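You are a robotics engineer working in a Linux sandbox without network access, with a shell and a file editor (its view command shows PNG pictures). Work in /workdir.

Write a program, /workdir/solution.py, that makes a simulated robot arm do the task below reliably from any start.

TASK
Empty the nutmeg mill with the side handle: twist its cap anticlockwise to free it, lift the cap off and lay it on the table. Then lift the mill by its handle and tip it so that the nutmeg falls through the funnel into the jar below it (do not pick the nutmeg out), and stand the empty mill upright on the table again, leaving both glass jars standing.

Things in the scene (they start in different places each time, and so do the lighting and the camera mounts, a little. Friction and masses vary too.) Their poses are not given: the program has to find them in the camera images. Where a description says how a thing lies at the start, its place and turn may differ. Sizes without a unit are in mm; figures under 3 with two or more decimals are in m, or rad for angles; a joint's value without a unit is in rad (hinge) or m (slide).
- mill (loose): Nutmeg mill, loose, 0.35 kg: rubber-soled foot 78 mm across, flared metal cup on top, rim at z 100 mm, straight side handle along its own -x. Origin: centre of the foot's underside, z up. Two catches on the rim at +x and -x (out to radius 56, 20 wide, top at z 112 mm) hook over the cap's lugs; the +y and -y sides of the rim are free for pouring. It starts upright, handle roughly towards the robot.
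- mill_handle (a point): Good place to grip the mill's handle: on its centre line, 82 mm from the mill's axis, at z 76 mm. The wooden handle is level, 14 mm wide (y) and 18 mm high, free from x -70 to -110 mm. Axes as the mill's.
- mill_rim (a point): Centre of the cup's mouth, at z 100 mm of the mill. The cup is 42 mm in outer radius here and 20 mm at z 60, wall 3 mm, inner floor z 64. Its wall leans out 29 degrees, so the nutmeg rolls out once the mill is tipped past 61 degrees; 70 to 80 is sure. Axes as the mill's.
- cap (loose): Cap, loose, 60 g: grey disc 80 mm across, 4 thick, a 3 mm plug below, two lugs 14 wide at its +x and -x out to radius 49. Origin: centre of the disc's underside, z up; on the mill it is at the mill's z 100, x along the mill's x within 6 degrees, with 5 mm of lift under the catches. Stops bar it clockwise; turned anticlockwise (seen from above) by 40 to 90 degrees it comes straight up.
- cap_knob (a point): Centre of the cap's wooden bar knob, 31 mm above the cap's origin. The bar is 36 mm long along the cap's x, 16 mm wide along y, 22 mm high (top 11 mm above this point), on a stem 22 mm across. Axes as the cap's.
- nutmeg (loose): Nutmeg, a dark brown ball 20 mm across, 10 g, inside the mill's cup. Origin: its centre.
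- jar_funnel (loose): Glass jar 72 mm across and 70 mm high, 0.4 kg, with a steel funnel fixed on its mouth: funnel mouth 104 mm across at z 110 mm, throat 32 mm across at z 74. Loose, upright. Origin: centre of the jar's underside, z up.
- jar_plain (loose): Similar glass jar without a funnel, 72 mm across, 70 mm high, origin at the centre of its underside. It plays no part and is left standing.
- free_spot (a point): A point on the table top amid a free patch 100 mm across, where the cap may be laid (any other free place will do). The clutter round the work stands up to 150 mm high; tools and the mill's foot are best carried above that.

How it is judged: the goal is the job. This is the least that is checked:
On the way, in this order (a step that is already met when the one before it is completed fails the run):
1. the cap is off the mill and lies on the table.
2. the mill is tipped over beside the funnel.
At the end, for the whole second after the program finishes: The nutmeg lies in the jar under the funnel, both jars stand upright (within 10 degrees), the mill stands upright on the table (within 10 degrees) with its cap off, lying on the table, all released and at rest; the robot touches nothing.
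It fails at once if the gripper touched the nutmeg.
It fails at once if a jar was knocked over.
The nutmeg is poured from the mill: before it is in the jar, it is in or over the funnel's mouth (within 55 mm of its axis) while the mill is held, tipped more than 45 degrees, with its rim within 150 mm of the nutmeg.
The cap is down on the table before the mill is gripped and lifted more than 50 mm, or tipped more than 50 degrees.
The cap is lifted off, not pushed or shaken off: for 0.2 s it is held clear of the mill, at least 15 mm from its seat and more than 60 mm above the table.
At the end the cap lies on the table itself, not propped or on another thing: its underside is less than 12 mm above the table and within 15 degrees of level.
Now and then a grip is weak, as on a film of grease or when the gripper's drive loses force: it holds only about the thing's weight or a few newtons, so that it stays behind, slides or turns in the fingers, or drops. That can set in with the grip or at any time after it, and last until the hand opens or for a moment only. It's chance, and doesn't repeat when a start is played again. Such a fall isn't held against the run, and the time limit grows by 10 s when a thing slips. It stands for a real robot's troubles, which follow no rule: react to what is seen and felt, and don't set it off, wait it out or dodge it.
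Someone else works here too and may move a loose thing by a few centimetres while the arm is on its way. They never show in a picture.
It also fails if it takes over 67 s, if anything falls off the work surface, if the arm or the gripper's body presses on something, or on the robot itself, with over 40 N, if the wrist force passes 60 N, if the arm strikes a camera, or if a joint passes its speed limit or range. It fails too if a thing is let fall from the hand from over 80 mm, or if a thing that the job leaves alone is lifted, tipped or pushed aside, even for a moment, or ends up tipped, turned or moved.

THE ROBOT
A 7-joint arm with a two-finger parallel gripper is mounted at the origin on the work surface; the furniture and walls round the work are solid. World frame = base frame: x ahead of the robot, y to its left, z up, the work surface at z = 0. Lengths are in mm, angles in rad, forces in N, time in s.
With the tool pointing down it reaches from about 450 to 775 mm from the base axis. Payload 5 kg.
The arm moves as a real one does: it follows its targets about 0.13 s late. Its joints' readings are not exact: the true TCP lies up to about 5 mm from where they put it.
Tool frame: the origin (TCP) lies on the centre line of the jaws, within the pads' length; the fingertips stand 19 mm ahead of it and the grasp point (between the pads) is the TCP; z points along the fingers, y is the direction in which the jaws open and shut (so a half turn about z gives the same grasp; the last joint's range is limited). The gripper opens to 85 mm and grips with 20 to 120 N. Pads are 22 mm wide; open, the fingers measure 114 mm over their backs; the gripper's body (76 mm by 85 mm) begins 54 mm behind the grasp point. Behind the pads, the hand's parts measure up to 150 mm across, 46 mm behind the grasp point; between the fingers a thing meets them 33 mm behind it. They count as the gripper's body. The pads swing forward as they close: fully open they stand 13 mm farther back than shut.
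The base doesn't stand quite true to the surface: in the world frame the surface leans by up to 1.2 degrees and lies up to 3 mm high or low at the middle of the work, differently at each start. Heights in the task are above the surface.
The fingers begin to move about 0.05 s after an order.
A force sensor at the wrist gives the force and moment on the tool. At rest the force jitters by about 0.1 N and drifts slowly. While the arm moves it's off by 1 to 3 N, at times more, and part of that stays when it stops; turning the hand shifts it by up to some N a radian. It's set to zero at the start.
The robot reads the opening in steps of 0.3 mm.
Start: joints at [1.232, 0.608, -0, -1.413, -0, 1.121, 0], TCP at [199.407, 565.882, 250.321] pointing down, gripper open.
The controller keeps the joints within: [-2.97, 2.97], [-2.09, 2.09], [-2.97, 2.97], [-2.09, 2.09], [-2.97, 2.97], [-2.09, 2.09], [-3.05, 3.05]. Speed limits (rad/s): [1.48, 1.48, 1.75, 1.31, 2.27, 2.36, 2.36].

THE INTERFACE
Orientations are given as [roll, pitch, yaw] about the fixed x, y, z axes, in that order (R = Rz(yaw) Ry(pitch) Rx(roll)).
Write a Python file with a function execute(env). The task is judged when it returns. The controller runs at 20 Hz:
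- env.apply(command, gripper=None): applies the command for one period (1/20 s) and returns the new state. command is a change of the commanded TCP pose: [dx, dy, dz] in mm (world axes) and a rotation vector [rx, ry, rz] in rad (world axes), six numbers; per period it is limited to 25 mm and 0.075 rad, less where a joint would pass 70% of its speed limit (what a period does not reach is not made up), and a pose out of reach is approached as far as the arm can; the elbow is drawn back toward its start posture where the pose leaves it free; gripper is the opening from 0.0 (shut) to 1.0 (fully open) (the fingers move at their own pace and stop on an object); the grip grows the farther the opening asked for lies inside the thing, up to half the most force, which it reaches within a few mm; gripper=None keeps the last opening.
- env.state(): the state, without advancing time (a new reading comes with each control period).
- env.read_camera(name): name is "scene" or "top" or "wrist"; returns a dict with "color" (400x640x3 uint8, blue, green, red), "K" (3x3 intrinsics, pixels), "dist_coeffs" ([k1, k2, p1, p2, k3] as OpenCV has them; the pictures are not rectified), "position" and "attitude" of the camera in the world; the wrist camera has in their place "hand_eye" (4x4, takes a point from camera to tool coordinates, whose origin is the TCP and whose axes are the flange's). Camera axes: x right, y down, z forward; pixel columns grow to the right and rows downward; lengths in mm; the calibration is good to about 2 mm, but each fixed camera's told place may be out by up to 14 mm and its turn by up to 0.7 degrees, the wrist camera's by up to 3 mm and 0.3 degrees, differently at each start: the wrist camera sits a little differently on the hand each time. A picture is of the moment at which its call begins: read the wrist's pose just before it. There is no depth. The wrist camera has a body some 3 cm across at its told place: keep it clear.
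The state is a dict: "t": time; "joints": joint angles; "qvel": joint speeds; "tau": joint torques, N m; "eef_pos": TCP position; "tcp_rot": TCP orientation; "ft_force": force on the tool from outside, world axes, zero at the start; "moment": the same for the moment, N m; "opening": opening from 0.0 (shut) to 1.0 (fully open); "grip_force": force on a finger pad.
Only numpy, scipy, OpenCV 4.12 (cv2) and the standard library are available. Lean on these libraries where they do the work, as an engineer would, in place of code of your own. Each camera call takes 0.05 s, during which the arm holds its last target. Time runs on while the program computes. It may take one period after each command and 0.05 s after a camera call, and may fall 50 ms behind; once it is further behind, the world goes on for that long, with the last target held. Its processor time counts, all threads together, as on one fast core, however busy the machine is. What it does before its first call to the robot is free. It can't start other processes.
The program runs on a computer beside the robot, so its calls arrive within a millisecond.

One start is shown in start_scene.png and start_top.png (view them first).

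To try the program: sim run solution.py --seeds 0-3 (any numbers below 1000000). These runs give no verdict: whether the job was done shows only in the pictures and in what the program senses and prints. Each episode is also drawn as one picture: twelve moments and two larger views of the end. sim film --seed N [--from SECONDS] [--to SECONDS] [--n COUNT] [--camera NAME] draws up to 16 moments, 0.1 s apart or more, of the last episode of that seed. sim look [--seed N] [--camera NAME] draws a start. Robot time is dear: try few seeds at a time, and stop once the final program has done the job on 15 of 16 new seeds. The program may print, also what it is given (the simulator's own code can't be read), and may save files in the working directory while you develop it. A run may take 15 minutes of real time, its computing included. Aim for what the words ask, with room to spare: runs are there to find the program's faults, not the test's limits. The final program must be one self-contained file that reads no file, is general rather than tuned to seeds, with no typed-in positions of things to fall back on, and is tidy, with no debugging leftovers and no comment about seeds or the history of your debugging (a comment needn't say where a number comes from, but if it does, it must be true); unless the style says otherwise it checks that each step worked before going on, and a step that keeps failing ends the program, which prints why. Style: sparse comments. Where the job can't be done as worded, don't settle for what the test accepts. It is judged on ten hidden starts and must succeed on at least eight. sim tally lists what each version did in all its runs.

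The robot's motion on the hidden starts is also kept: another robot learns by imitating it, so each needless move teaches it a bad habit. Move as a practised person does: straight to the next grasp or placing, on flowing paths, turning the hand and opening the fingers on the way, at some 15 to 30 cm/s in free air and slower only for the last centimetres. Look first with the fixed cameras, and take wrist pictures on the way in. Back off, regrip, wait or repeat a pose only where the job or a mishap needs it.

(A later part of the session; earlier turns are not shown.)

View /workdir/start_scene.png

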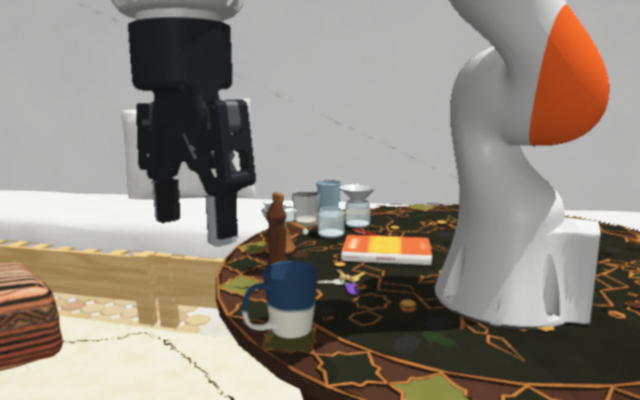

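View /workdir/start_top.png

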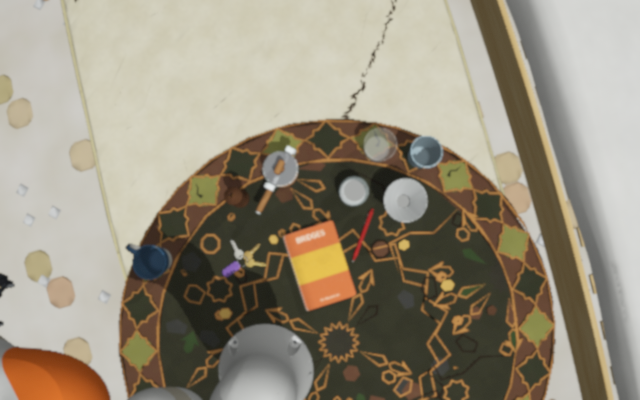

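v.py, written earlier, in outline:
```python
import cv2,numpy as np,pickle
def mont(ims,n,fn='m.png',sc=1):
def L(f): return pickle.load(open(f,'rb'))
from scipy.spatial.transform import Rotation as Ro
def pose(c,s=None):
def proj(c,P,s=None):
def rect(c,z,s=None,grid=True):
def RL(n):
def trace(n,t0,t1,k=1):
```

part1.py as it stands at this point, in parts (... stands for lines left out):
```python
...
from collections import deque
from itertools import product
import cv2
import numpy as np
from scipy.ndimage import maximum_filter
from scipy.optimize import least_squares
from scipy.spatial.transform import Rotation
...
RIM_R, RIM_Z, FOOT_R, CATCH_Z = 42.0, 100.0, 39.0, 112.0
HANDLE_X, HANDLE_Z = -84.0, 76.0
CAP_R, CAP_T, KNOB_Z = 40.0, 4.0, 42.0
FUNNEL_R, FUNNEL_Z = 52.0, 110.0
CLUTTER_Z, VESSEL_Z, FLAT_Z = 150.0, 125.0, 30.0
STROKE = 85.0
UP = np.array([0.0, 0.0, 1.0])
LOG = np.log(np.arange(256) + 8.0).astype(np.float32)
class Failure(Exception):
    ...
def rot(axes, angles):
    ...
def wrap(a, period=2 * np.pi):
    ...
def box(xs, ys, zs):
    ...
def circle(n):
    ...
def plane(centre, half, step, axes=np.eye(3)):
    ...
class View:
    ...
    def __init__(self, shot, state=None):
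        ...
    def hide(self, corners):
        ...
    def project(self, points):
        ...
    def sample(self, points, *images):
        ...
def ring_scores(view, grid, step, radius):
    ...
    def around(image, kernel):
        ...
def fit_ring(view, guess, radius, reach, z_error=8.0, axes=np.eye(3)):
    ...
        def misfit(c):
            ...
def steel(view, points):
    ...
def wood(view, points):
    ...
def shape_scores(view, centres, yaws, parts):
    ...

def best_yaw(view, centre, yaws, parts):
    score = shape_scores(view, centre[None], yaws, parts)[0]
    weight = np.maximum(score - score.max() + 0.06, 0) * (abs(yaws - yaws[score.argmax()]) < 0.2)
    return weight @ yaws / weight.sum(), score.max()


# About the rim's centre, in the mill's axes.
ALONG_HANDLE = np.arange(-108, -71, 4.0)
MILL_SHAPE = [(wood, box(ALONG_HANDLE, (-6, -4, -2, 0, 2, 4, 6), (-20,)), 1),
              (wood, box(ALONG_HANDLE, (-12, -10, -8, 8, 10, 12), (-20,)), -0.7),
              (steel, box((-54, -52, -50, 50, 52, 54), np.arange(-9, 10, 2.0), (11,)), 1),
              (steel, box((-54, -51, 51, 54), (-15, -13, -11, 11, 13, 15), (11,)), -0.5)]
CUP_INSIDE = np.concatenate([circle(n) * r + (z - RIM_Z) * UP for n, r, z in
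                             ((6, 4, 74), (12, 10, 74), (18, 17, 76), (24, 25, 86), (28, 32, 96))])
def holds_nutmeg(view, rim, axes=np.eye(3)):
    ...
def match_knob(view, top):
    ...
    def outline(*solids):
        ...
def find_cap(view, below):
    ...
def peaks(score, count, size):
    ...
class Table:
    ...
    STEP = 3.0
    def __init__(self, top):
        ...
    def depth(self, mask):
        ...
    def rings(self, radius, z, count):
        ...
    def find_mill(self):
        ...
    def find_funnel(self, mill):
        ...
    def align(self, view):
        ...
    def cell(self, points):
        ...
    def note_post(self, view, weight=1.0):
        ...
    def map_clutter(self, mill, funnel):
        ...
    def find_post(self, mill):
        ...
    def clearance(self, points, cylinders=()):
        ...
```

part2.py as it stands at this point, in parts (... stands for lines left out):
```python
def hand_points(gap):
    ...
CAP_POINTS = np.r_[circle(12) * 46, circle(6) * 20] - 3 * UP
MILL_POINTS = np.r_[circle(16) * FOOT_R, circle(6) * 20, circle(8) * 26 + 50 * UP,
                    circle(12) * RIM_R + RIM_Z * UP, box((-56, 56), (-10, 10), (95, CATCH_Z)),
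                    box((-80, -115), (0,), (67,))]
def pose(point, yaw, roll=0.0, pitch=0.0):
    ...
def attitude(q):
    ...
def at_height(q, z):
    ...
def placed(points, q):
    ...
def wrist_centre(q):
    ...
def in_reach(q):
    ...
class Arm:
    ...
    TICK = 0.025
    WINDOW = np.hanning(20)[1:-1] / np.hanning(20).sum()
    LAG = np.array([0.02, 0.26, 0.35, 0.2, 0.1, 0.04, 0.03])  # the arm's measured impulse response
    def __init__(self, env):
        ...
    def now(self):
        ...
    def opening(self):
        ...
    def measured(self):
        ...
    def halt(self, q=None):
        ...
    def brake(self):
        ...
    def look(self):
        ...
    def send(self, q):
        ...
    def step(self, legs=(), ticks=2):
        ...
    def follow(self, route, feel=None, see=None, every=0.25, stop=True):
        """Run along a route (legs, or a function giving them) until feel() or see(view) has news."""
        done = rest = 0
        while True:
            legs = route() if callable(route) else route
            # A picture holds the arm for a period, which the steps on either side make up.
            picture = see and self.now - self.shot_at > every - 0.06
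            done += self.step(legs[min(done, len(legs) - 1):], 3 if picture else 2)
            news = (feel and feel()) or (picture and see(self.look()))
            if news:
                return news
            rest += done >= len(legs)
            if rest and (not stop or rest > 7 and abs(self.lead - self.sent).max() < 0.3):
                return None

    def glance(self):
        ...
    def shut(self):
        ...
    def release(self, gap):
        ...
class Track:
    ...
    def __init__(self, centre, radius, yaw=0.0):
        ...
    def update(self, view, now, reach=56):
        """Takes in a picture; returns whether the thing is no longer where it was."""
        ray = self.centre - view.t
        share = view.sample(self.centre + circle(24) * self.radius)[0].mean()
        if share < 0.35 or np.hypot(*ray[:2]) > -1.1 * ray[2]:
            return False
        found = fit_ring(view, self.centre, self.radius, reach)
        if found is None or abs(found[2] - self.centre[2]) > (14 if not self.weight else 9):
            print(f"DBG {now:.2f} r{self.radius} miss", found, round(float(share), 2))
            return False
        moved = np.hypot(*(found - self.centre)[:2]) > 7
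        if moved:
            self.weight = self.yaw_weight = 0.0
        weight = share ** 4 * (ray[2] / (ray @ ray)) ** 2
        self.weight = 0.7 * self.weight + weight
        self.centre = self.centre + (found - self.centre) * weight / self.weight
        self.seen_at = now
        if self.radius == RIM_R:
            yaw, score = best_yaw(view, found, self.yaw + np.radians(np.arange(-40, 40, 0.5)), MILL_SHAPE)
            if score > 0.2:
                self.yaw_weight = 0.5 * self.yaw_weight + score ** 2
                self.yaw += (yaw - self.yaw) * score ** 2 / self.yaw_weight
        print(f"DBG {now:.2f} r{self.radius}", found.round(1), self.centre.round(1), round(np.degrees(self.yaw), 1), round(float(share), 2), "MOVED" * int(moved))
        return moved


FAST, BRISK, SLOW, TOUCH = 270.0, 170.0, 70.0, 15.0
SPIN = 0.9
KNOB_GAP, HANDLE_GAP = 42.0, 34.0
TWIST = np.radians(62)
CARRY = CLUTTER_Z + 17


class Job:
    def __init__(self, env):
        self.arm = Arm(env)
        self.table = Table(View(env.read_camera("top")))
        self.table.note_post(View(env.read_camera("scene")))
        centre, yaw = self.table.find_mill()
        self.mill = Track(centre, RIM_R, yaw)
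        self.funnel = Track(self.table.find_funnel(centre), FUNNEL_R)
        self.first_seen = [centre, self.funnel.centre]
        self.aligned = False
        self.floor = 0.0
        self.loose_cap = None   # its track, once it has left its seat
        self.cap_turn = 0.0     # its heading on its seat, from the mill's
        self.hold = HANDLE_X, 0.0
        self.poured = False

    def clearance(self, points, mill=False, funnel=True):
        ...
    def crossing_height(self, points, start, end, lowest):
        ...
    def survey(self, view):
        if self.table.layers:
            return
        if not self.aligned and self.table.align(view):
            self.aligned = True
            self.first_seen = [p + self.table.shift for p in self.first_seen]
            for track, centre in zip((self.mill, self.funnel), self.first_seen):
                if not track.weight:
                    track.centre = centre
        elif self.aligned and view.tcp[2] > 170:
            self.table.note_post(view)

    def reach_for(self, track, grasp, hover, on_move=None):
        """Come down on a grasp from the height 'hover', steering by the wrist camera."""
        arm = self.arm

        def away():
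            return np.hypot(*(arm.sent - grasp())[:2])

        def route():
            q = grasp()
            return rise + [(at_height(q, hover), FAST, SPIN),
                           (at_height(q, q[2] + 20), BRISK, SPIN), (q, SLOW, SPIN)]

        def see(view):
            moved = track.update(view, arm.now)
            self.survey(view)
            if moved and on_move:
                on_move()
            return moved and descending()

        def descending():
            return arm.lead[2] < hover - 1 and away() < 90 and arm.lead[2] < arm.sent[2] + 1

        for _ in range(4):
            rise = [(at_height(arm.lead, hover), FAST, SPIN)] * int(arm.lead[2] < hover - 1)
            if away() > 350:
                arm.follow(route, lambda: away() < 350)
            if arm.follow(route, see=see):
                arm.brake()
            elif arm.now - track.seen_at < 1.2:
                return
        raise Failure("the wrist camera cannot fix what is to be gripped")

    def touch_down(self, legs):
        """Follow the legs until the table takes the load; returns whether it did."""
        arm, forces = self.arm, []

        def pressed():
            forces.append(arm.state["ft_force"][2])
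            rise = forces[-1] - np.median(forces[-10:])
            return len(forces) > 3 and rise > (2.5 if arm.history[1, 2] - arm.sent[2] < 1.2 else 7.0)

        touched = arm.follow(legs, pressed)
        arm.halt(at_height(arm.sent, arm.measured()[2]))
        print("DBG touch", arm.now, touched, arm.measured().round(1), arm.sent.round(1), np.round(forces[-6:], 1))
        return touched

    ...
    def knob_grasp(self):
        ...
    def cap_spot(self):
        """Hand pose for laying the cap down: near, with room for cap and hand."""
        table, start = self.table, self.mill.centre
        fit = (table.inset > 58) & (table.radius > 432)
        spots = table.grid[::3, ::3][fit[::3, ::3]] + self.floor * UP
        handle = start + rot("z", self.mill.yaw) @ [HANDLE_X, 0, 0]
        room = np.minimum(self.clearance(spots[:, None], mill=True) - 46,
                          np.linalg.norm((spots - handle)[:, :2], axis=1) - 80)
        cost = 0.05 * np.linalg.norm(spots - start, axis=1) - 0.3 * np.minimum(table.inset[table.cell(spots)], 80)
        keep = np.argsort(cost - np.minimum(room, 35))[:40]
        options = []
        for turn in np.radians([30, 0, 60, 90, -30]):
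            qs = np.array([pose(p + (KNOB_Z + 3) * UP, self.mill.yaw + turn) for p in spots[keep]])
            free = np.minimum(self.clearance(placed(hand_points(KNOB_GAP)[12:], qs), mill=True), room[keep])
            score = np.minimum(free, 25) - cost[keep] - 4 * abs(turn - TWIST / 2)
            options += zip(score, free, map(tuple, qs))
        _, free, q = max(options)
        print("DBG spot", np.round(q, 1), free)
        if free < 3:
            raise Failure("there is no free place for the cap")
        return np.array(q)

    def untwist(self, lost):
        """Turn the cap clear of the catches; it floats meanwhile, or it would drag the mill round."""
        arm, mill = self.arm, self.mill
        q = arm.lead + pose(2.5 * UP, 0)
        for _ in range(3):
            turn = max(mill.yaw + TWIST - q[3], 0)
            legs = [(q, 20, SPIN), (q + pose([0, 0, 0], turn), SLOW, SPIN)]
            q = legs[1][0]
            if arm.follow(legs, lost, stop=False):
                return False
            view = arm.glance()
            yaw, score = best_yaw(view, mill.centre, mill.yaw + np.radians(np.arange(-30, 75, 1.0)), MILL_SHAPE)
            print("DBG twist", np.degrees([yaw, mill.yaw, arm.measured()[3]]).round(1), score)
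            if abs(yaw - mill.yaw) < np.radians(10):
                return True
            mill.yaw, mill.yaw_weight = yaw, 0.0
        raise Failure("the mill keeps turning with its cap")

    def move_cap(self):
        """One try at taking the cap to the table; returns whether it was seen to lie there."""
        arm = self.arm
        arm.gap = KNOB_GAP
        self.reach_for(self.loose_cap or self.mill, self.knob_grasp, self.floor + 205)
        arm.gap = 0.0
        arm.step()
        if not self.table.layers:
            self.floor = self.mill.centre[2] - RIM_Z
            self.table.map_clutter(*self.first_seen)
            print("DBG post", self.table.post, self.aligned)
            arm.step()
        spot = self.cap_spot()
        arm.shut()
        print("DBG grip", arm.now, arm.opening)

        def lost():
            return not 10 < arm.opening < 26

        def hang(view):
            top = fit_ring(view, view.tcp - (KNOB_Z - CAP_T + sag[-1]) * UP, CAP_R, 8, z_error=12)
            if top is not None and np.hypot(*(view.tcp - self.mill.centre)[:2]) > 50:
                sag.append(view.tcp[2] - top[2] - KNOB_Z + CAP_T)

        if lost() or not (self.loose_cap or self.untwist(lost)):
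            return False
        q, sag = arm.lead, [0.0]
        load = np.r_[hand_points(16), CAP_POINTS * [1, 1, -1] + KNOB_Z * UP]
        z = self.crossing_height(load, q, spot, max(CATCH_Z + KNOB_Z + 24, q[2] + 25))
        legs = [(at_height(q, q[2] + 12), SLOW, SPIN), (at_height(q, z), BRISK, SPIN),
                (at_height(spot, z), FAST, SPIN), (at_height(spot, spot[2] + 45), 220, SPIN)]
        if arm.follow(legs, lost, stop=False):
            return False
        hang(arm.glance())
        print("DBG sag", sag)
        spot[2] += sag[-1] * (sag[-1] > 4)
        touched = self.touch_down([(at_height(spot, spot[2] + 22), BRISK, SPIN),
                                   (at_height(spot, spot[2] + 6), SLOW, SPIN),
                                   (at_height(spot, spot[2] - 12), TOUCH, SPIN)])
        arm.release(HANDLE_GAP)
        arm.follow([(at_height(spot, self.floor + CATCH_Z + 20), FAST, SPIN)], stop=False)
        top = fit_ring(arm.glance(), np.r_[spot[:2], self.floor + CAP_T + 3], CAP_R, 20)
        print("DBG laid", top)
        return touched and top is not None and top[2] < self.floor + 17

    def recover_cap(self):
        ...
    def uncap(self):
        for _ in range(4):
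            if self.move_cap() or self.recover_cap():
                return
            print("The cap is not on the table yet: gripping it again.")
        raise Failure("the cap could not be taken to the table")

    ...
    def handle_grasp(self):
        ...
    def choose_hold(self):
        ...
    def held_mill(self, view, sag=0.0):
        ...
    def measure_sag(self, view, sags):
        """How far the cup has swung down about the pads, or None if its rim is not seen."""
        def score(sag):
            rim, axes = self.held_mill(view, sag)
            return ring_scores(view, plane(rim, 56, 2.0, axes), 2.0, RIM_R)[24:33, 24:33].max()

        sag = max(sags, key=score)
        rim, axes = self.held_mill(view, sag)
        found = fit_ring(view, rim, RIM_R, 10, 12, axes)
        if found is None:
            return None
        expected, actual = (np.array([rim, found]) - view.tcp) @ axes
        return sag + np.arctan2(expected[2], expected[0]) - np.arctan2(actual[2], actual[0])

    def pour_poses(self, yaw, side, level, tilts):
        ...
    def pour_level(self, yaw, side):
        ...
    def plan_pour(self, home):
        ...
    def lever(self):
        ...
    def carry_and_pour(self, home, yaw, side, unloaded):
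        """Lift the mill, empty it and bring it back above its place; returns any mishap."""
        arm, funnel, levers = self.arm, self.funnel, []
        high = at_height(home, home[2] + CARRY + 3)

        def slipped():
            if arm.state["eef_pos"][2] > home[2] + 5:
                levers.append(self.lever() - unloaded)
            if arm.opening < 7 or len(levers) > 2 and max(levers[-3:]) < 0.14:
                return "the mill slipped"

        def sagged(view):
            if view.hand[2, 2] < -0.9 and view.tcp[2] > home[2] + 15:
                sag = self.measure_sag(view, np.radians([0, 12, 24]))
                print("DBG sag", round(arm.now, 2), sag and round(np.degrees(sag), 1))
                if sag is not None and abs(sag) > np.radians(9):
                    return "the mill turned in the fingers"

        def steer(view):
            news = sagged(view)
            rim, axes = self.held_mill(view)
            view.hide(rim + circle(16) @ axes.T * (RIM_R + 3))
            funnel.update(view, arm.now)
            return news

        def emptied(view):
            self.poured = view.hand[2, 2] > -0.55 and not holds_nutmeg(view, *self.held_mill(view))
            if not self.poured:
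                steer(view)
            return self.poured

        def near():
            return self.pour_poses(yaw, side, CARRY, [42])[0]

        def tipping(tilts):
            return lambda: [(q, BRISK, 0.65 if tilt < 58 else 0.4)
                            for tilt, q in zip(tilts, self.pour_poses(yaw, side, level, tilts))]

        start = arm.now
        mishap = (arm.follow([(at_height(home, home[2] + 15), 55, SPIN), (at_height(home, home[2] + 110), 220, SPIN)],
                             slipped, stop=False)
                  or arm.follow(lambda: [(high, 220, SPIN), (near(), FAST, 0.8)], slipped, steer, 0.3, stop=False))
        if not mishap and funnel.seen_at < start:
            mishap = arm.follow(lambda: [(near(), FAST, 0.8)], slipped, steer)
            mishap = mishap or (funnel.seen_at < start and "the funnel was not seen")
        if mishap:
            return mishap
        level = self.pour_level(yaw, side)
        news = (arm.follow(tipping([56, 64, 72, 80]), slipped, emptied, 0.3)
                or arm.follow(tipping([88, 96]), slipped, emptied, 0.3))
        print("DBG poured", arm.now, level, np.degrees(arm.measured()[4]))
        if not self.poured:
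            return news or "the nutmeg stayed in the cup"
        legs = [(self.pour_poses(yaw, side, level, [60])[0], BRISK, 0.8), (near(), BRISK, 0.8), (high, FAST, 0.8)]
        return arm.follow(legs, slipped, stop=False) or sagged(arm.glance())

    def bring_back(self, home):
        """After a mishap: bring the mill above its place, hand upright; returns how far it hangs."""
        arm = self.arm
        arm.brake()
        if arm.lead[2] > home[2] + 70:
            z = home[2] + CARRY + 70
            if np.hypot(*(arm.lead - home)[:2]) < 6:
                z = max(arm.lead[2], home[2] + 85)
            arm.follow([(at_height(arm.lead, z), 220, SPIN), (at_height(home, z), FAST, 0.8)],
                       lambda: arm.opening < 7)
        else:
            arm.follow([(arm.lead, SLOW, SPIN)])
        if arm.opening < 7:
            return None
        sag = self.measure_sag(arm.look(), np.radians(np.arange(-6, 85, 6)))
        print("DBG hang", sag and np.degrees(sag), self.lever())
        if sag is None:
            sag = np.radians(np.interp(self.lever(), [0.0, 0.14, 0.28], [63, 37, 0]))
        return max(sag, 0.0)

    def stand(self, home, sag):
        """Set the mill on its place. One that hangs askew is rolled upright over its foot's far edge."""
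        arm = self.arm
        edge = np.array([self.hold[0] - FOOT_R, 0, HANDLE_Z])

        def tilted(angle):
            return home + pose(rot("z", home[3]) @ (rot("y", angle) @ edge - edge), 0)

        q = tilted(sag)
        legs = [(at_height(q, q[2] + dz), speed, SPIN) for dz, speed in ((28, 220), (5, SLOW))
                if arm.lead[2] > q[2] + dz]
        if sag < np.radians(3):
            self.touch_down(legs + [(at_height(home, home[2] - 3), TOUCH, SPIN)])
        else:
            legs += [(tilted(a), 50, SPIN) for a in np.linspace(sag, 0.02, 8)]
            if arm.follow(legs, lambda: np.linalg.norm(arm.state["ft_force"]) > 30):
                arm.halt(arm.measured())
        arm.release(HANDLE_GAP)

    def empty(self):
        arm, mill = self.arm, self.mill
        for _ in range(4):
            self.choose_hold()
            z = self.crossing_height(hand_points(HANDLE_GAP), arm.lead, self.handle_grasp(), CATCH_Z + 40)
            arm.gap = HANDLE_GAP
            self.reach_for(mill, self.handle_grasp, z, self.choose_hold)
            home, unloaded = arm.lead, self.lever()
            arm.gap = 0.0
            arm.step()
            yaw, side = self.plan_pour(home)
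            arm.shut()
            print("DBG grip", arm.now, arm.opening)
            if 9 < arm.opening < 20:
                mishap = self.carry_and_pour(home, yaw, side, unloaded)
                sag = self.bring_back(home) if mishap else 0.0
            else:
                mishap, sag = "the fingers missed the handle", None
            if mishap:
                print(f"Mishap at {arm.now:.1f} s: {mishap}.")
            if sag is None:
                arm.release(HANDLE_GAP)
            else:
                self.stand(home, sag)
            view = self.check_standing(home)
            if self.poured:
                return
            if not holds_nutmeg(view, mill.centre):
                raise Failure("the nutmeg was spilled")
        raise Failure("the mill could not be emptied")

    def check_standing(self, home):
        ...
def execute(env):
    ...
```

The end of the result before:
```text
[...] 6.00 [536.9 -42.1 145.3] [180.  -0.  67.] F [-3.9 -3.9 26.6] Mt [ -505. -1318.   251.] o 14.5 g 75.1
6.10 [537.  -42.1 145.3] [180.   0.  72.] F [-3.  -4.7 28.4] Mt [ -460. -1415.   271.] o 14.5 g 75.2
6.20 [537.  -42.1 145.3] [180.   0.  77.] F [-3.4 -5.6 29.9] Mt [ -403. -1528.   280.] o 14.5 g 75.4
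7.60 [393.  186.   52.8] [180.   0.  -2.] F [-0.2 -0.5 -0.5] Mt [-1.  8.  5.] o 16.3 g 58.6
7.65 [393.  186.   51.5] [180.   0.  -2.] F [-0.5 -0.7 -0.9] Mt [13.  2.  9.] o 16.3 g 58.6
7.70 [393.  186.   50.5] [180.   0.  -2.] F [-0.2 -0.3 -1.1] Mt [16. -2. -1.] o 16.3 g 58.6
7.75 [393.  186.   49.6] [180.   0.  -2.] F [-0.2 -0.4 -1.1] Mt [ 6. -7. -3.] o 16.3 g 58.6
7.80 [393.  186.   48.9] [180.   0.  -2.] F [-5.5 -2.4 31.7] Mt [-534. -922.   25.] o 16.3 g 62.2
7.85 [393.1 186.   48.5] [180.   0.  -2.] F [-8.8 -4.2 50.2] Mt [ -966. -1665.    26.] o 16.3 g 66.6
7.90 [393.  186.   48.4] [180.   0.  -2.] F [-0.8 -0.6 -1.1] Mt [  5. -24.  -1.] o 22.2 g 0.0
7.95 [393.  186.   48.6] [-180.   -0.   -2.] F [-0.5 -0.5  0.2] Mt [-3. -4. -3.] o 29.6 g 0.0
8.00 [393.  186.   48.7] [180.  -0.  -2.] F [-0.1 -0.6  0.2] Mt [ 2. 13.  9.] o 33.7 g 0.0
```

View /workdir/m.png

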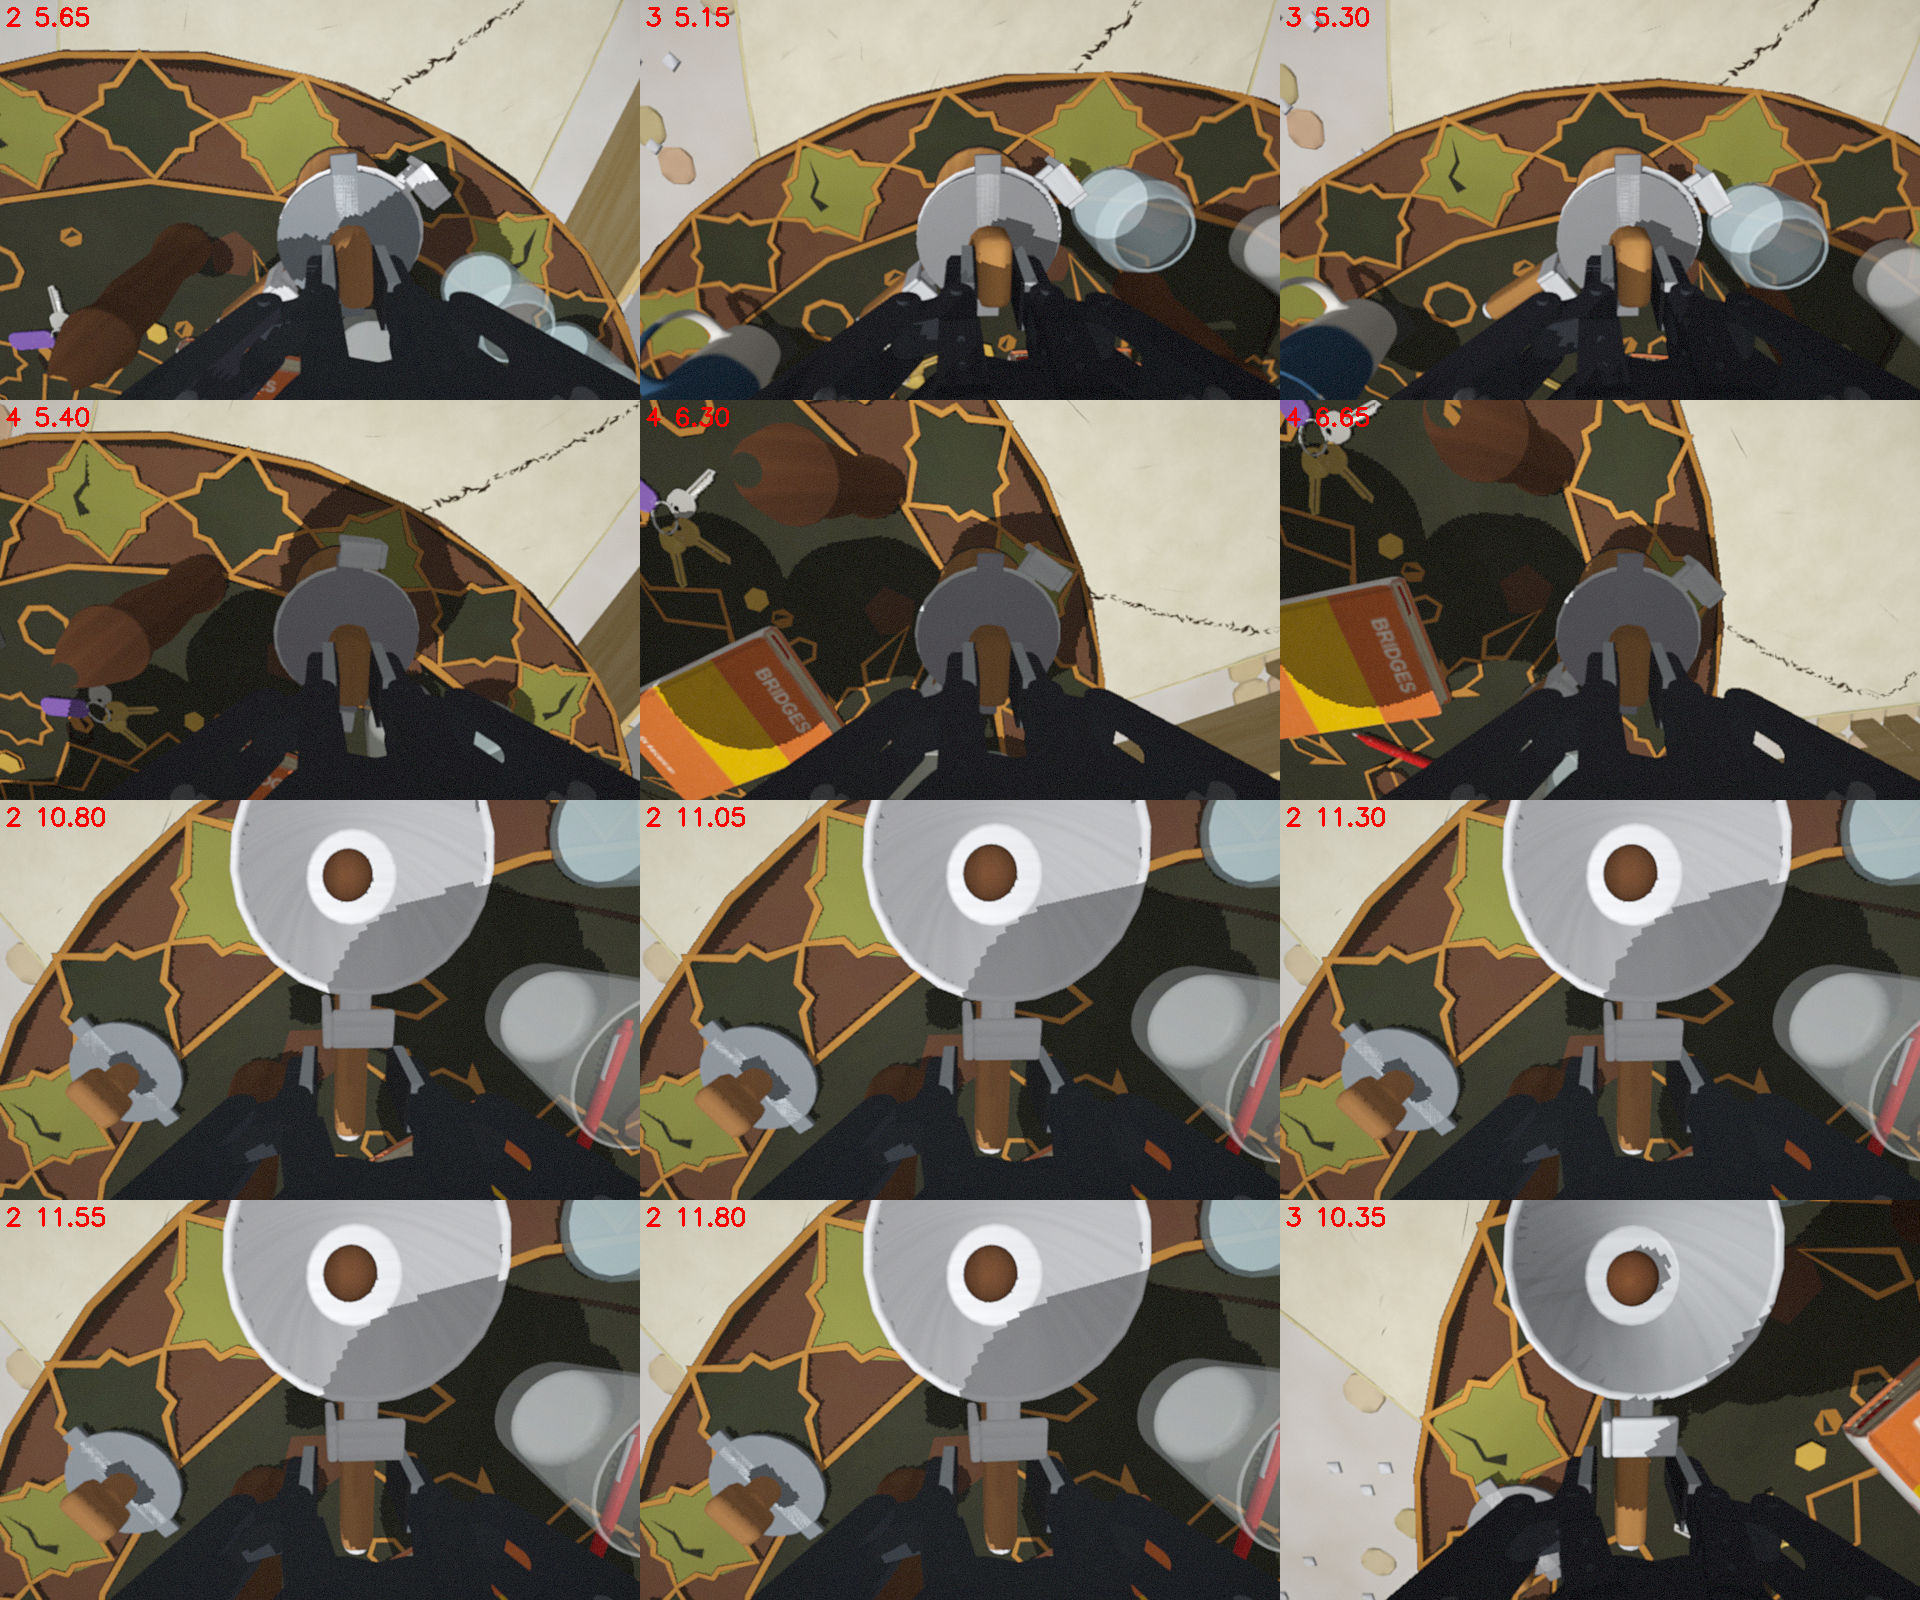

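```bash
cd /workdir; cat > t3.py <<'E'
from v import *
import types,sys
S=types.ModuleType('S'); exec(open('part1.py').read()+open('part2.py').read(),S.__dict__)
np.set_printoptions(precision=1,suppress=True)
for n,c0,y0 in ((1,(532,-18,98),0),(2,(557,-107,103),-18),(3,(502,34,101),-31)):
    st,sh=RL(n)
    for nm,s,r in sh:
        if nm!='wrist' or not(2<s['t']<4 or 9<s['t']<12 or s['t']>20): continue
        V=S.View(r,s); c=S.fit_ring(V,np.array(c0,float),42,10)
        if c is None: continue
        ys=np.radians(y0+np.arange(-20,20,.5)); o=''
        for parts in (S.MILL_SHAPE,S.MILL_SHAPE[:2],S.MILL_SHAPE[2:]):
            y,sc=S.best_yaw(V,c,ys,parts); o+=' | %.1f %.2f'%(np.degrees(y),sc)
        print(n,'%.2f'%s['t'],(s['eef_pos']-c),c,o)
E
python3 t3.py
```

```text
1 2.40 [-71.3 125.6 115.3] [531.6 -18.1  99.2]  | 1.0 0.76 | 1.3 0.31 | -1.2 0.47
1 2.65 [-38.1  67.  111.1] [531.7 -18.   99. ]  | 1.0 0.48 | -9.7 0.10 | 1.0 0.48
1 2.90 [ -8.8  15.3 102.7] [531.8 -17.7  98.6]  | -2.1 0.58 | 0.6 -0.01 | -2.3 0.59
1 3.15 [-0.4  0.3 74.4] [531.8 -17.8  98.3]  | -2.4 0.33 | -14.5 0.00 | -2.4 0.33
1 3.40 [-0.  -0.2 51.9] [531.7 -17.8  97.8]  | -2.5 0.33 | -14.5 0.00 | -2.5 0.33
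1 3.65 [-0.1 -0.1 43.3] [531.8 -17.7  98.1]  | -2.4 0.33 | -14.5 0.00 | -2.4 0.33
1 9.55 [-92.6 -85.3  47.2] [532.5 -18.8  98.3]  | -0.9 0.82 | -0.8 0.63 | -4.0 0.24
1 9.80 [-88.8 -45.5  53.7] [532.4 -18.3  97.8]  | -0.9 0.96 | -0.9 0.71 | -2.5 0.27
1 10.05 [-85.3  -9.4  43.9] [532.4 -18.1  97.8]  | -0.4 0.89 | -0.4 0.63 | -2.5 0.27
1 10.30 [-84.6  -2.6  11.3] [532.5 -17.9  97.8]  | -0.6 0.77 | -0.6 0.50 | -2.0 0.27
1 10.55 [-84.5  -2.7 -13.5] [532.5 -17.9  98.1]  | -0.7 0.46 | -0.6 0.22 | -1.9 0.24
1 10.80 [-84.5  -2.7 -23.3] [532.5 -18.   98.2]  | -1.5 0.26 | -0.6 0.05 | -3.0 0.22
1 11.45 [-84.5  -1.9 -24.1] [532.8 -18.5  98.3]  | -8.8 0.07 | -14.8 0.03 | -7.6 0.07
1 11.85 [-84.4  -1.9 -22.9] [532.3 -18.5 107.5]  | -8.8 0.08 | -14.8 0.03 | -7.8 0.08
1 20.65 [-83.3  -1.4  49.5] [531.7 -19.   98. ]  | 0.2 1.00 | 0.0 0.74 | -0.7 0.26
2 2.45 [-100.3  194.1  114.9] [ 557.6 -106.8  103.4]  | -15.4 0.71 | -15.5 0.49 | -14.7 0.24
2 2.70 [-71.4 133.7 110.5] [ 557.7 -107.2  103.8]  | -16.2 0.92 | -16.2 0.45 | -17.6 0.47
2 2.95 [-39.8  73.7 107.5] [ 557.2 -107.   102.7]  | -20.2 0.61 | -36.3 0.23 | -21.0 0.44
2 3.20 [-9.7 18.4 99.9] [ 557.1 -106.1  103.2]  | -18.4 0.51 | -33.4 0.08 | -18.6 0.53
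2 3.45 [ 0.1 -0.3 71.8] [ 557.  -106.   103.2]  | -19.2 0.28 | -32.5 0.00 | -19.2 0.28
2 3.70 [ 0.7 -0.4 51.1] [ 556.6 -106.4  101. ]  | -18.3 0.28 | -32.5 0.00 | -18.3 0.28
2 9.80 [-76.7 124.   76.6] [ 557.9 -108.4  102. ]  | -17.4 0.80 | -16.0 0.45 | -20.7 0.40
2 10.05 [-78.8  57.8  74.7] [ 557.7 -106.9  102.8]  | -17.9 0.67 | -17.8 0.50 | -22.3 0.22
2 10.30 [-80.   27.3  50.6] [ 557.7 -106.3  103. ]  | -16.9 0.74 | -17.1 0.49 | -19.2 0.26
2 10.55 [-80.2  25.   10.5] [ 557.9 -106.4  103.1]  | -17.1 0.55 | -17.1 0.34 | -18.6 0.25
2 10.80 [-80.3  24.7 -15.4] [ 557.8 -106.5  103.2]  | -20.6 0.27 | -18.0 0.06 | -21.7 0.25
2 11.05 [-80.3  24.9 -23.9] [ 557.8 -106.5  103.3]  | -22.1 0.22 | -5.2 0.02 | -22.1 0.22
2 11.30 [-80.   25.5 -24.2] [ 557.8 -106.4  103.3]  | -22.5 0.21 | -25.4 0.02 | -22.1 0.22
2 11.55 [-79.7  26.5 -24.2] [ 557.8 -106.4  103.3]  | -22.9 0.21 | -28.0 0.02 | -21.5 0.22
2 11.80 [-79.1  27.9 -24.2] [ 557.7 -106.4  103.4]  | -23.0 0.19 | -27.4 0.03 | -20.4 0.22
2 21.30 [-76.5  31.5  41.5] [ 556.  -108.1  103.2]  | -21.2 0.76 | -21.4 0.52 | -22.6 0.26
3 2.10 [-77.2 144.6 114. ] [501.2  32.6 103. ]  | -30.1 0.91 | -30.4 0.48 | -29.2 0.45
3 2.35 [-46.6  84.4 109.8] [501.5  33.1 102.2]  | -30.7 0.87 | -32.4 0.43 | -29.8 0.48
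3 2.60 [-16.   26.5 103.6] [502.   34.  102.4]  | -31.7 0.86 | -31.8 0.36 | -33.1 0.51
3 2.85 [-1.  -0.7 80.9] [501.7  35.2 101.2]  | -33.4 0.30 | -45.5 0.00 | -33.4 0.30
3 3.10 [-0.  -2.2 54.7] [501.6  35.5 100.6]  | -33.4 0.30 | -45.5 0.00 | -33.4 0.30
3 3.35 [ 0.1 -1.7 44. ] [501.6  35.5 101. ]  | -33.3 0.31 | -45.5 0.00 | -33.3 0.31
3 9.10 [-88.9 132.4  53.6] [501.1  32.4 100.3]  | -30.6 0.70 | -31.0 0.49 | -29.7 0.23
3 9.35 [-75.2 112.4  52.9] [501.6  33.9 101. ]  | -30.6 0.80 | -30.8 0.56 | -42.5 0.25
3 9.60 [-70.7  69.6  50.6] [501.7  34.6 101.4]  | -32.1 0.90 | -32.1 0.66 | -33.3 0.25
3 9.85 [-72.   43.4  26.8] [501.9  35.1 100.1]  | -31.2 0.92 | -31.2 0.65 | -32.3 0.29
3 10.10 [-72.   42.7  -6. ] [502.1  35.3 100.4]  | -31.2 0.54 | -31.2 0.30 | -33.9 0.30
3 10.35 [-72.1  43.1 -21.6] [502.2  35.4 100.7]  | -33.8 0.21 | -31.3 0.05 | -36.1 0.22
3 21.20 [-68.3  45.9  41.5] [499.2  32.7 101.3]  | -33.2 0.98 | -33.3 0.70 | -34.6 0.28
```

```bash
cd /workdir; cat > ed.py <<'E'
def ed(fn,*pairs):
    s=open(fn).read()
    for a,b in pairs:
        assert s.count(a)==1,(s.count(a),a)
        s=s.replace(a,b)
    open(fn,'w').write(s)
E
python3 - <<'E'
from ed import ed
ed('part1.py',("""              (steel, box((-54, -52, -50, 50, 52, 54), np.arange(-9, 10, 2.0), (11,)), 1),
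              (steel, box((-54, -51, 51, 54), (-15, -13, -11, 11, 13, 15), (11,)), -0.5)]""",
"""              (steel, box((-54, -52, -50, 50, 52, 54), np.arange(-9, 10, 2.0), (11,)) @ STOP_SKEW, 1),
              (steel, box((-54, -51, 51, 54), (-16, -14, -12, 12, 14, 16), (11,)) @ STOP_SKEW, -0.5)]"""),
("# About the rim's centre, in the mill's axes.\n","# Points about the rim's centre, in the mill's axes. The stops widen each catch clockwise.\nSTOP_SKEW = rot(\"z\", 0.035)\n"))
ed('part2.py',
("picture = see and self.now - self.shot_at > every - 0.06","picture = see and rest < 5 and self.now - self.shot_at > every - 0.06"),
("abs(self.lead - self.sent).max() < 0.3","abs(self.lead - self.sent).max() < 0.7"),
("""                self.yaw_weight = 0.5 * self.yaw_weight + score ** 2
                self.yaw += (yaw - self.yaw) * score ** 2 / self.yaw_weight""","""                self.yaw_weight = 0.8 * self.yaw_weight + score ** 4
                self.yaw += (yaw - self.yaw) * score ** 4 / self.yaw_weight"""),
("""            self.survey(view)
            if moved and on_move:""","""            if self.table.layers or view.tcp[2] < 170:
                self.funnel.update(view, arm.now)
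            else:
                self.survey(view)
            if moved and on_move:"""),
("""        if self.table.layers:
            return
        if not self.aligned""","""        if not self.aligned"""),
("elif self.aligned and view.tcp[2] > 170:","elif self.aligned:"),
("""        for _ in range(4):
            rise =""","""        track.weight, track.yaw_weight = 0.1 * track.weight, 0.1 * track.yaw_weight
        for _ in range(4):
            rise ="""),
("TOUCH = 270.0, 170.0, 70.0, 15.0","TOUCH = 270.0, 170.0, 70.0, 14.0"),
("""        q = arm.lead + pose(2.5 * UP, 0)
        for _ in range(3):
            turn = max(mill.yaw + TWIST - q[3], 0)
            legs = [(q, 20, SPIN), (q + pose([0, 0, 0], turn), SLOW, SPIN)]
            q = legs[1][0]
            if arm.follow(legs, lost, stop=False):
                return False
            view = arm.glance()
            yaw, score = best_yaw(view, mill.centre, mill.yaw + np.radians(np.arange(-30, 75, 1.0)), MILL_SHAPE)
""","""        z = arm.lead[2] + 2.5

        def feel():
            if lost():
                return "lost"
            if arm.state["eef_pos"][2] > z - 1 and arm.state["ft_force"][2] > unloaded + 5:
                return "seated"

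        for _ in range(5):
            q = at_height(arm.lead, z)
            turned = q + pose([0, 0, 0], max(mill.yaw + TWIST - q[3], 0))
            news = arm.follow([(q, 20, SPIN), (turned, SLOW, SPIN)], feel, stop=False)
            if news == "lost":
                return False
            if news:
                print("DBG seated", arm.now)
                arm.brake()
                z += 2.5
                continue
            view = arm.glance()
            yaws = np.arange(mill.yaw - 0.12, max(arm.measured()[3], mill.yaw) + 0.25, 0.015)
            yaw, score = best_yaw(view, mill.centre, yaws, MILL_SHAPE)
"""),
("def untwist(self, lost)","def untwist(self, lost, unloaded)"),("self.untwist(lost)","self.untwist(lost, unloaded)"),
("""self.floor + 205)
        arm.gap = 0.0""","""self.floor + 205)
        unloaded, arm.gap = arm.state["ft_force"][2], 0.0"""),
("""        touched = self.touch_down([(at_height(spot, spot[2] + 22), BRISK, SPIN),
                                   (at_height(spot, spot[2] + 6), SLOW, SPIN),
                                   (at_height(spot, spot[2] - 12), TOUCH, SPIN)])
""","""        touched = self.touch_down(spot)
"""),
("(KNOB_Z + 3) * UP","(KNOB_Z + 4) * UP"),
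("""        start = arm.now
""","""        def crossing():
            # The mill stays nearly upright until the camera has the funnel in view.
            q = near()
            share = 1 - 120 / max(np.linalg.norm((q - high)[:2]), 120)
            via = high + (q - high) * share * [1, 1, 1, 1, 0.15, 1]
            return [(high, 220, SPIN), (via, FAST, 0.8), (q, FAST, 0.8)]

        start = arm.now
"""),
("arm.follow(lambda: [(high, 220, SPIN), (near(), FAST, 0.8)], slipped, steer, 0.3, stop=False))","arm.follow(crossing, slipped, steer, 0.3, stop=False))"),
("""                if sag is not None and abs(sag) > np.radians(9):""","""                self.sag = self.sag if sag is None else sag
                if abs(self.sag) > np.radians(11):"""),
("        self.poured = False\n","        self.sag = 0.0\n        self.poured = False\n"),
("self.bring_back(home) if mishap else 0.0","self.bring_back(home) if mishap else self.sag"),
("            home, unloaded = arm.lead, self.lever()\n","            home, unloaded, self.sag = arm.lead, self.lever(), 0.0\n"),
("        return max(sag, 0.0)\n","        return sag\n"),
("""        q = tilted(sag)
        legs = [(at_height(q, q[2] + dz), speed, SPIN) for dz, speed in ((28, 220), (5, SLOW))
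                if arm.lead[2] > q[2] + dz]
        if sag < np.radians(3):
            self.touch_down(legs + [(at_height(home, home[2] - 3), TOUCH, SPIN)])
        else:
            legs += [(tilted(a), 50, SPIN) for a in np.linspace(sag, 0.02, 8)]
            if arm.follow(legs, lambda: np.linalg.norm(arm.state["ft_force"]) > 30):
                arm.halt(arm.measured())
""","""        sag = max(sag, 0.01)
        q = tilted(sag)
        legs = [(at_height(q, q[2] + dz), speed, SPIN) for dz, speed in ((25, 220), (4, SLOW))
                if arm.lead[2] > q[2] + dz]
        legs += [(tilted(a), 25 + 50 * a, SPIN) for a in np.linspace(sag, 0.01, 6)]
        if arm.follow(legs, lambda: np.linalg.norm(arm.state["ft_force"]) > 22):
            arm.halt(arm.measured())
"""),
)
s=open('part2.py').read()
a=s.index("    def touch_down("); b=s.index("    # The cap\n")
s=s[:a]+s[b:]
s=s.replace("    def move_cap(self)",'''    def touch_down(self, spot):
        """Lower the cap until the table takes it; returns whether it did."""
        arm, forces = self.arm, []

        def pressed():
            if arm.state["eef_pos"][2] < spot[2] + 22 and arm.state["grip_force"] > 16:
                # A light grip lets the knob slide on contact; the arm itself is stiff.
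                arm.gap = max(arm.gap + 0.7, arm.opening - 0.5)
            forces.append(arm.state["ft_force"][2])
            creeping = arm.history[1, 2] - arm.sent[2] < 1.2
            return len(forces) > 3 and forces[-1] - np.median(forces[-10:]) > (2.5 if creeping else 7.0)

        touched = arm.follow([(at_height(spot, spot[2] + dz), speed, SPIN)
                              for dz, speed in ((22, BRISK), (6, SLOW), (-12, TOUCH))], pressed)
        arm.halt(at_height(arm.sent, arm.state["eef_pos"][2] + 0.5))
        print("DBG touch", arm.now, touched, arm.measured()[2] - spot[2], arm.state["grip_force"], arm.gap, np.round(forces[-6:], 1))
        return touched

    def move_cap(self)''')
open('part2.py','w').write(s)
E
cat part1.py part2.py harness.py > dev.py; sim run dev.py --seeds 3-6 | grep -v 'r42.0 \[.*[0-9] $'
```

```text
seed 3: ran (24.36 s, 0.11 s of it while the program computed)
  peaks (forces smoothed over 0.04 s; joint_speed as a share of its limit): {'wrist_N': 24.86, 'joint_speed': 0.58}; upsets: ['jar_funnel was moved 25 mm at 3.0 s']
  printed:
    LOG 6
    DBG 2.20 r42.0 miss None 0.67
    DBG post [468.  60.   0.] True
    DBG spot [4.11e+02 1.59e+02 4.62e+01 4.00e-01 0.00e+00 0.00e+00] 25.85848221538651
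    DBG grip 4.0 16.84970725995316
    DBG twist [-5.1 -5.2 43.5] 0.24715658
    DBG cap found [538.83970927 -38.69644331 120.65699023] 55.0
    The cap is not on the table yet: gripping it again.
    DBG spot [4.11e+02 1.59e+02 4.62e+01 4.00e-01 0.00e+00 0.00e+00] 25.231647950025213
    DBG grip 7.8583 14.780444964871194
    DBG twist [-10.4  -7.9  52.3] 0.34705177
    DBG sag [0.0, np.float64(1.6846512048311268)]
    DBG touch 11.3083 True 0.025717631023233878 7.47074632323347 17.08044496487119 [-0.2 -0.5 -0.6 -0.3 -0.6 13.9]
    DBG laid [408.27360913 151.31883203   5.86189603]
    DBG hold [10.0, 9.7, 9.4, 9.1, -91.2, -91.5, 8.2]
    DBG 12.61 r42.0 miss None 0.62
    DBG pour 1 -47 143 218; DBG pour 1 -27 143 200; DBG pour 1 -7 143 185; DBG pour -1 -47 143 231; DBG pour -1 -27 143 219; DBG pour -1 -7 143 208; 
    DBG grip 14.4083 13.006791569086651
    DBG sag 15.21 0.3
    DBG sag 15.51 0.4
    DBG sag 15.81 0.5
    DBG 15.81 r52.0 [ 520.8 -249.8  109.3] [ 520.8 -249.8  109.3] 0.0 0.5 MOVED
    DBG sag 16.11 0.3
    DBG 16.11 r52.0 [ 520.7 -250.4  108.7] [ 520.7 -250.3  108.8] 0.0 0.62 
    DBG sag 16.41 0.4
    DBG 16.41 r52.0 [ 520.8 -250.3  108.3] [ 520.8 -250.3  108.6] 0.0 0.54 
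    DBG 16.71 r52.0 [ 520.8 -250.1  109.1] [ 520.8 -250.2  108.7] 0.0 0.46 
    DBG 17.01 r52.0 miss None 0.38
    DBG 17.31 r52.0 miss None 0.38
    DBG poured 18.3583 143 79.35763099398396
    DBG sag 20.36 1.8
    Done: the cap is off, the nutmeg poured and the mill standing.
seed 4: ran (37.95 s)
  peaks (forces smoothed over 0.04 s; joint_speed as a share of its limit): {'wrist_N': 12.54, 'joint_speed': 0.62}
  printed:
    LOG 7
    DBG 2.15 r42.0 miss None 0.56
    DBG 3.40 r52.0 [ 475.  -191.3  110.7] [ 475.  -191.3  110.7] 0.0 0.5 MOVED
    DBG post [456.  60.   0.] True
    DBG spot [4.02e+02 1.59e+02 4.55e+01 1.00e-01 0.00e+00 0.00e+00] 27.50835868393382
    DBG grip 4.0 17.73653395784543
    DBG twist [-23.9 -25.8  22.9] 0.25
    DBG sag [0.0, np.float64(1.4089212508754798)]
    DBG touch 8.65 True -0.7148407852631351 3.3755694329738617 21.436533957845427 [-0.7 -0.7 -0.7 -0.9 -0.9  4.6]
    DBG laid [401.94237877 158.32283343   6.36519733]
    DBG hold [4.0, -96.1, 4.4, 3.3, -97.7, -97.5, 3.6]
    DBG 9.95 r42.0 miss None 0.46
    DBG pour 1 -42 90 127; DBG pour 1 -22 143 179; DBG pour 1 -2 143 200; DBG pour -1 -42 90 142; DBG pour -1 -22 167.0 225; DBG pour -1 -2 143 220; 
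    DBG grip 11.7 13.006791569086651
    DBG sag 12.5 0.4
    DBG sag 12.8 0.5
    DBG sag 13.1 0.5
    DBG sag 13.4 0.6
    DBG hang 0.1875143222969501 0.11374571291149582
    Mishap at 15.8 s: the funnel was not seen.
    DBG hold [3.9, -95.7, 4.0, 3.7, -97.3, -97.1, 3.2]
    DBG pour 1 -42 90 127; DBG pour 1 -22 143 179; DBG pour 1 -2 143 199; DBG pour -1 -42 90 142; DBG pour -1 -22 167.0 224; DBG pour -1 -2 143 220; 
    DBG grip 20.0 13.006791569086651
    DBG sag 20.8 0.4
    DBG sag 21.1 0.4
    DBG sag 21.4 0.4
    DBG sag 21.7 0.6
    DBG hang 0.19892441960492863 0.27764090134443753
    Mishap at 24.1 s: the funnel was not seen.
    DBG hold [4.4, -95.3, 4.0, 4.2, -96.8, -96.5, 3.1]
    DBG pour 1 -42 90 1127; DBG pour 1 -22 90 117; DBG pour 1 -2 143 199; DBG pour -1 -42 90 143; DBG pour -1 -22 143 197; DBG pour -1 -2 143 1219; 
    DBG grip 28.45 13.006791569086651
    DBG sag 29.25 0.5
    DBG sag 29.55 0.4
    DBG sag 29.85 0.5
    DBG 29.85 r52.0 [ 474.8 -192.3  109.8] [ 474.9 -191.7  110.3] 0.0 0.42 
    DBG sag 30.15 0.5
    DBG 30.75 r52.0 [ 475.8 -189.9  110.1] [ 475.5 -190.6  110.2] 0.0 0.45 
    DBG poured 31.95 90 72.0369643452902
    DBG sag 33.95 1.9
    Done: the cap is off, the nutmeg poured and the mill standing.
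seed 5: ran (47.0 s)
  peaks (forces smoothed over 0.04 s; joint_speed as a share of its limit): {'wrist_N': 11.58, 'joint_speed': 0.6}
  printed:
    LOG 8
    DBG 2.15 r42.0 miss None 0.58
    DBG 2.40 r42.0 [522.1 -49.8  99.6] [522.1 -49.8  99.6] -24.9 1.0 MOVED
    DBG post [546.  66.   0.] True
    DBG spot [4.38e+02 1.14e+02 4.49e+01 1.00e-01 0.00e+00 0.00e+00] 26.072816921817584
    DBG grip 4.05 17.44092505854801
    DBG twist [-18.5 -26.4  22.2] 0.22916667
    DBG sag [0.0, np.float64(1.750814291395102)]
    DBG touch 8.35 True 1.436531850322588 6.14321194589138 21.140925058548007 [-0.8 -0.5 -0.6 -0.5 -0.4 13. ]
    DBG laid [437.90177271 112.79166649   7.96920254]
    DBG hold [10.0, -90.3, 9.4, 9.1, -91.2, -91.5, 8.2]
    DBG 9.40 r42.0 miss None 0.5
    DBG pour 1 -57 143 231; DBG pour 1 -37 143 213; DBG pour 1 -17 143 214; DBG pour -1 -57 143 243; DBG pour -1 -37 143 233; DBG pour -1 -17 143 238; 
    DBG grip 10.95 13.006791569086651
    DBG sag 11.75 0.3
    DBG sag 12.05 0.4
    DBG sag 12.35 0.3
    DBG sag 12.65 0.4
    DBG sag 12.95 0.4
    DBG sag 13.25 0.4
    DBG 13.50 r52.0 miss None 0.38
    DBG hang 0.4940685810290683 0.22229454157466733
    Mishap at 15.8 s: the funnel was not seen.
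    DBG hold [10.0, -90.3, 9.4, 9.1, -91.2, -91.5, 8.2]
    DBG pour 1 -57 143 230; DBG pour 1 -37 143 212; DBG pour 1 -17 143 214; DBG pour -1 -57 143 243; DBG pour -1 -37 143 232; DBG pour -1 -17 143 239; 
    DBG grip 19.95 13.006791569086651
    DBG sag 20.75 0.3
    DBG sag 21.05 0.4
    DBG sag 21.35 0.5
    DBG sag 21.65 0.4
    DBG sag 21.95 0.4
    DBG sag 22.25 0.5
    DBG 22.50 r52.0 miss None 0.38
    DBG hang 0.5089618555425479 0.13695639149659047
    Mishap at 24.8 s: the funnel was not seen.
    DBG hold [10.0, -90.3, 9.4, 9.1, -91.2, -91.5, 8.2]
    DBG pour 1 -57 143 230; DBG pour 1 -37 143 211; DBG pour 1 -17 143 215; DBG pour -1 -57 143 242; DBG pour -1 -37 143 231; DBG pour -1 -17 143 239; 
    DBG grip 28.95 13.006791569086651
    DBG sag 29.75 0.4
    DBG sag 30.05 0.4
    DBG sag 30.35 0.5
    DBG sag 30.65 0.4
    DBG sag 30.95 0.5
    DBG sag 31.25 0.5
    DBG 31.50 r52.0 miss None 0.38
    DBG hang 0.5507469824907345 0.3012339289778372
    Mishap at 33.8 s: the funnel was not seen.
    DBG hold [10.0, -90.3, 9.4, 9.1, -91.2, -91.5, 8.2]
    DBG pour 1 -57 143 229; DBG pour 1 -37 143 211; DBG pour 1 -17 143 216; DBG pour -1 -57 143 241; DBG pour -1 -37 143 231; DBG pour -1 -17 143 240; 
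    DBG grip 37.95 13.006791569086651
    DBG sag 38.75 0.4
    DBG sag 39.05 0.5
    DBG sag 39.35 0.5
    DBG sag 39.65 0.5
    DBG sag 39.95 0.6
    DBG sag 40.25 0.7
    DBG 40.50 r52.0 miss None 0.38
    DBG hang 0.5699247414371049 0.21907562085961454
    Mishap at 42.8 s: the funnel was not seen.
    Stopped: the mill could not be emptied.
seed 6: ran (21.7 s)
  peaks (forces smoothed over 0.04 s; joint_speed as a share of its limit): {'wrist_N': 23.14, 'joint_speed': 0.59}
  printed:
    LOG 5
    DBG post [600. -78.   0.] True
    DBG spot [ 4.56e+02 -1.02e+02  5.03e+01  3.00e-01  0.00e+00  0.00e+00] 26.762794494628906
    DBG grip 3.75 14.484836065573768
    DBG twist [-10.3 -10.2  38.5] 0.27083334
    DBG sag [0.0, np.float64(0.9475158084001123)]
    DBG touch 7.7 True -0.007975117558181921 4.966583155619446 16.784836065573767 [ 0.  -0.1  0.   0.   0.2 10.1]
    DBG laid [455.19098413 -98.10904165  11.35128947]
    DBG hold [10.0, -90.3, 9.4, 9.1, -91.2, -91.5, 8.2]
    DBG pour 1 -61 143 271; DBG pour 1 -41 143 252; DBG pour 1 -21 143 236; DBG pour -1 -61 143 281; DBG pour -1 -41 143 270; DBG pour -1 -21 143 260; 
    DBG grip 10.3 13.006791569086651
    DBG sag 11.1 3.8
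    DBG sag 11.4 3.8
    DBG sag 11.7 3.7
    DBG sag 12.0 3.9
    DBG sag 12.3 3.7
    DBG sag 12.6 3.9
    DBG sag 12.9 3.8
    DBG 13.20 r52.0 [ 516.5 -454.4  112. ] [ 516.5 -454.4  112. ] 0.0 0.38 
    DBG 13.50 r52.0 [ 516.1 -454.2  111.3] [ 516.2 -454.3  111.5] 0.0 0.46 
    DBG 13.80 r52.0 [ 516.1 -454.4  111.2] [ 516.2 -454.3  111.3] 0.0 0.38 
    DBG poured 14.7 143 73.4763485016022
    DBG sag 17.45 4.7
    Done: the cap is off, the nutmeg poured and the mill standing.
seed 3 drawn, picture: /workdir/pics/film_15_3.png
seed 4 drawn, picture: /workdir/pics/film_15_4.png
seed 5 drawn, picture: /workdir/pics/film_15_5.png
seed 6 drawn, picture: /workdir/pics/film_15_6.png
4 run
```

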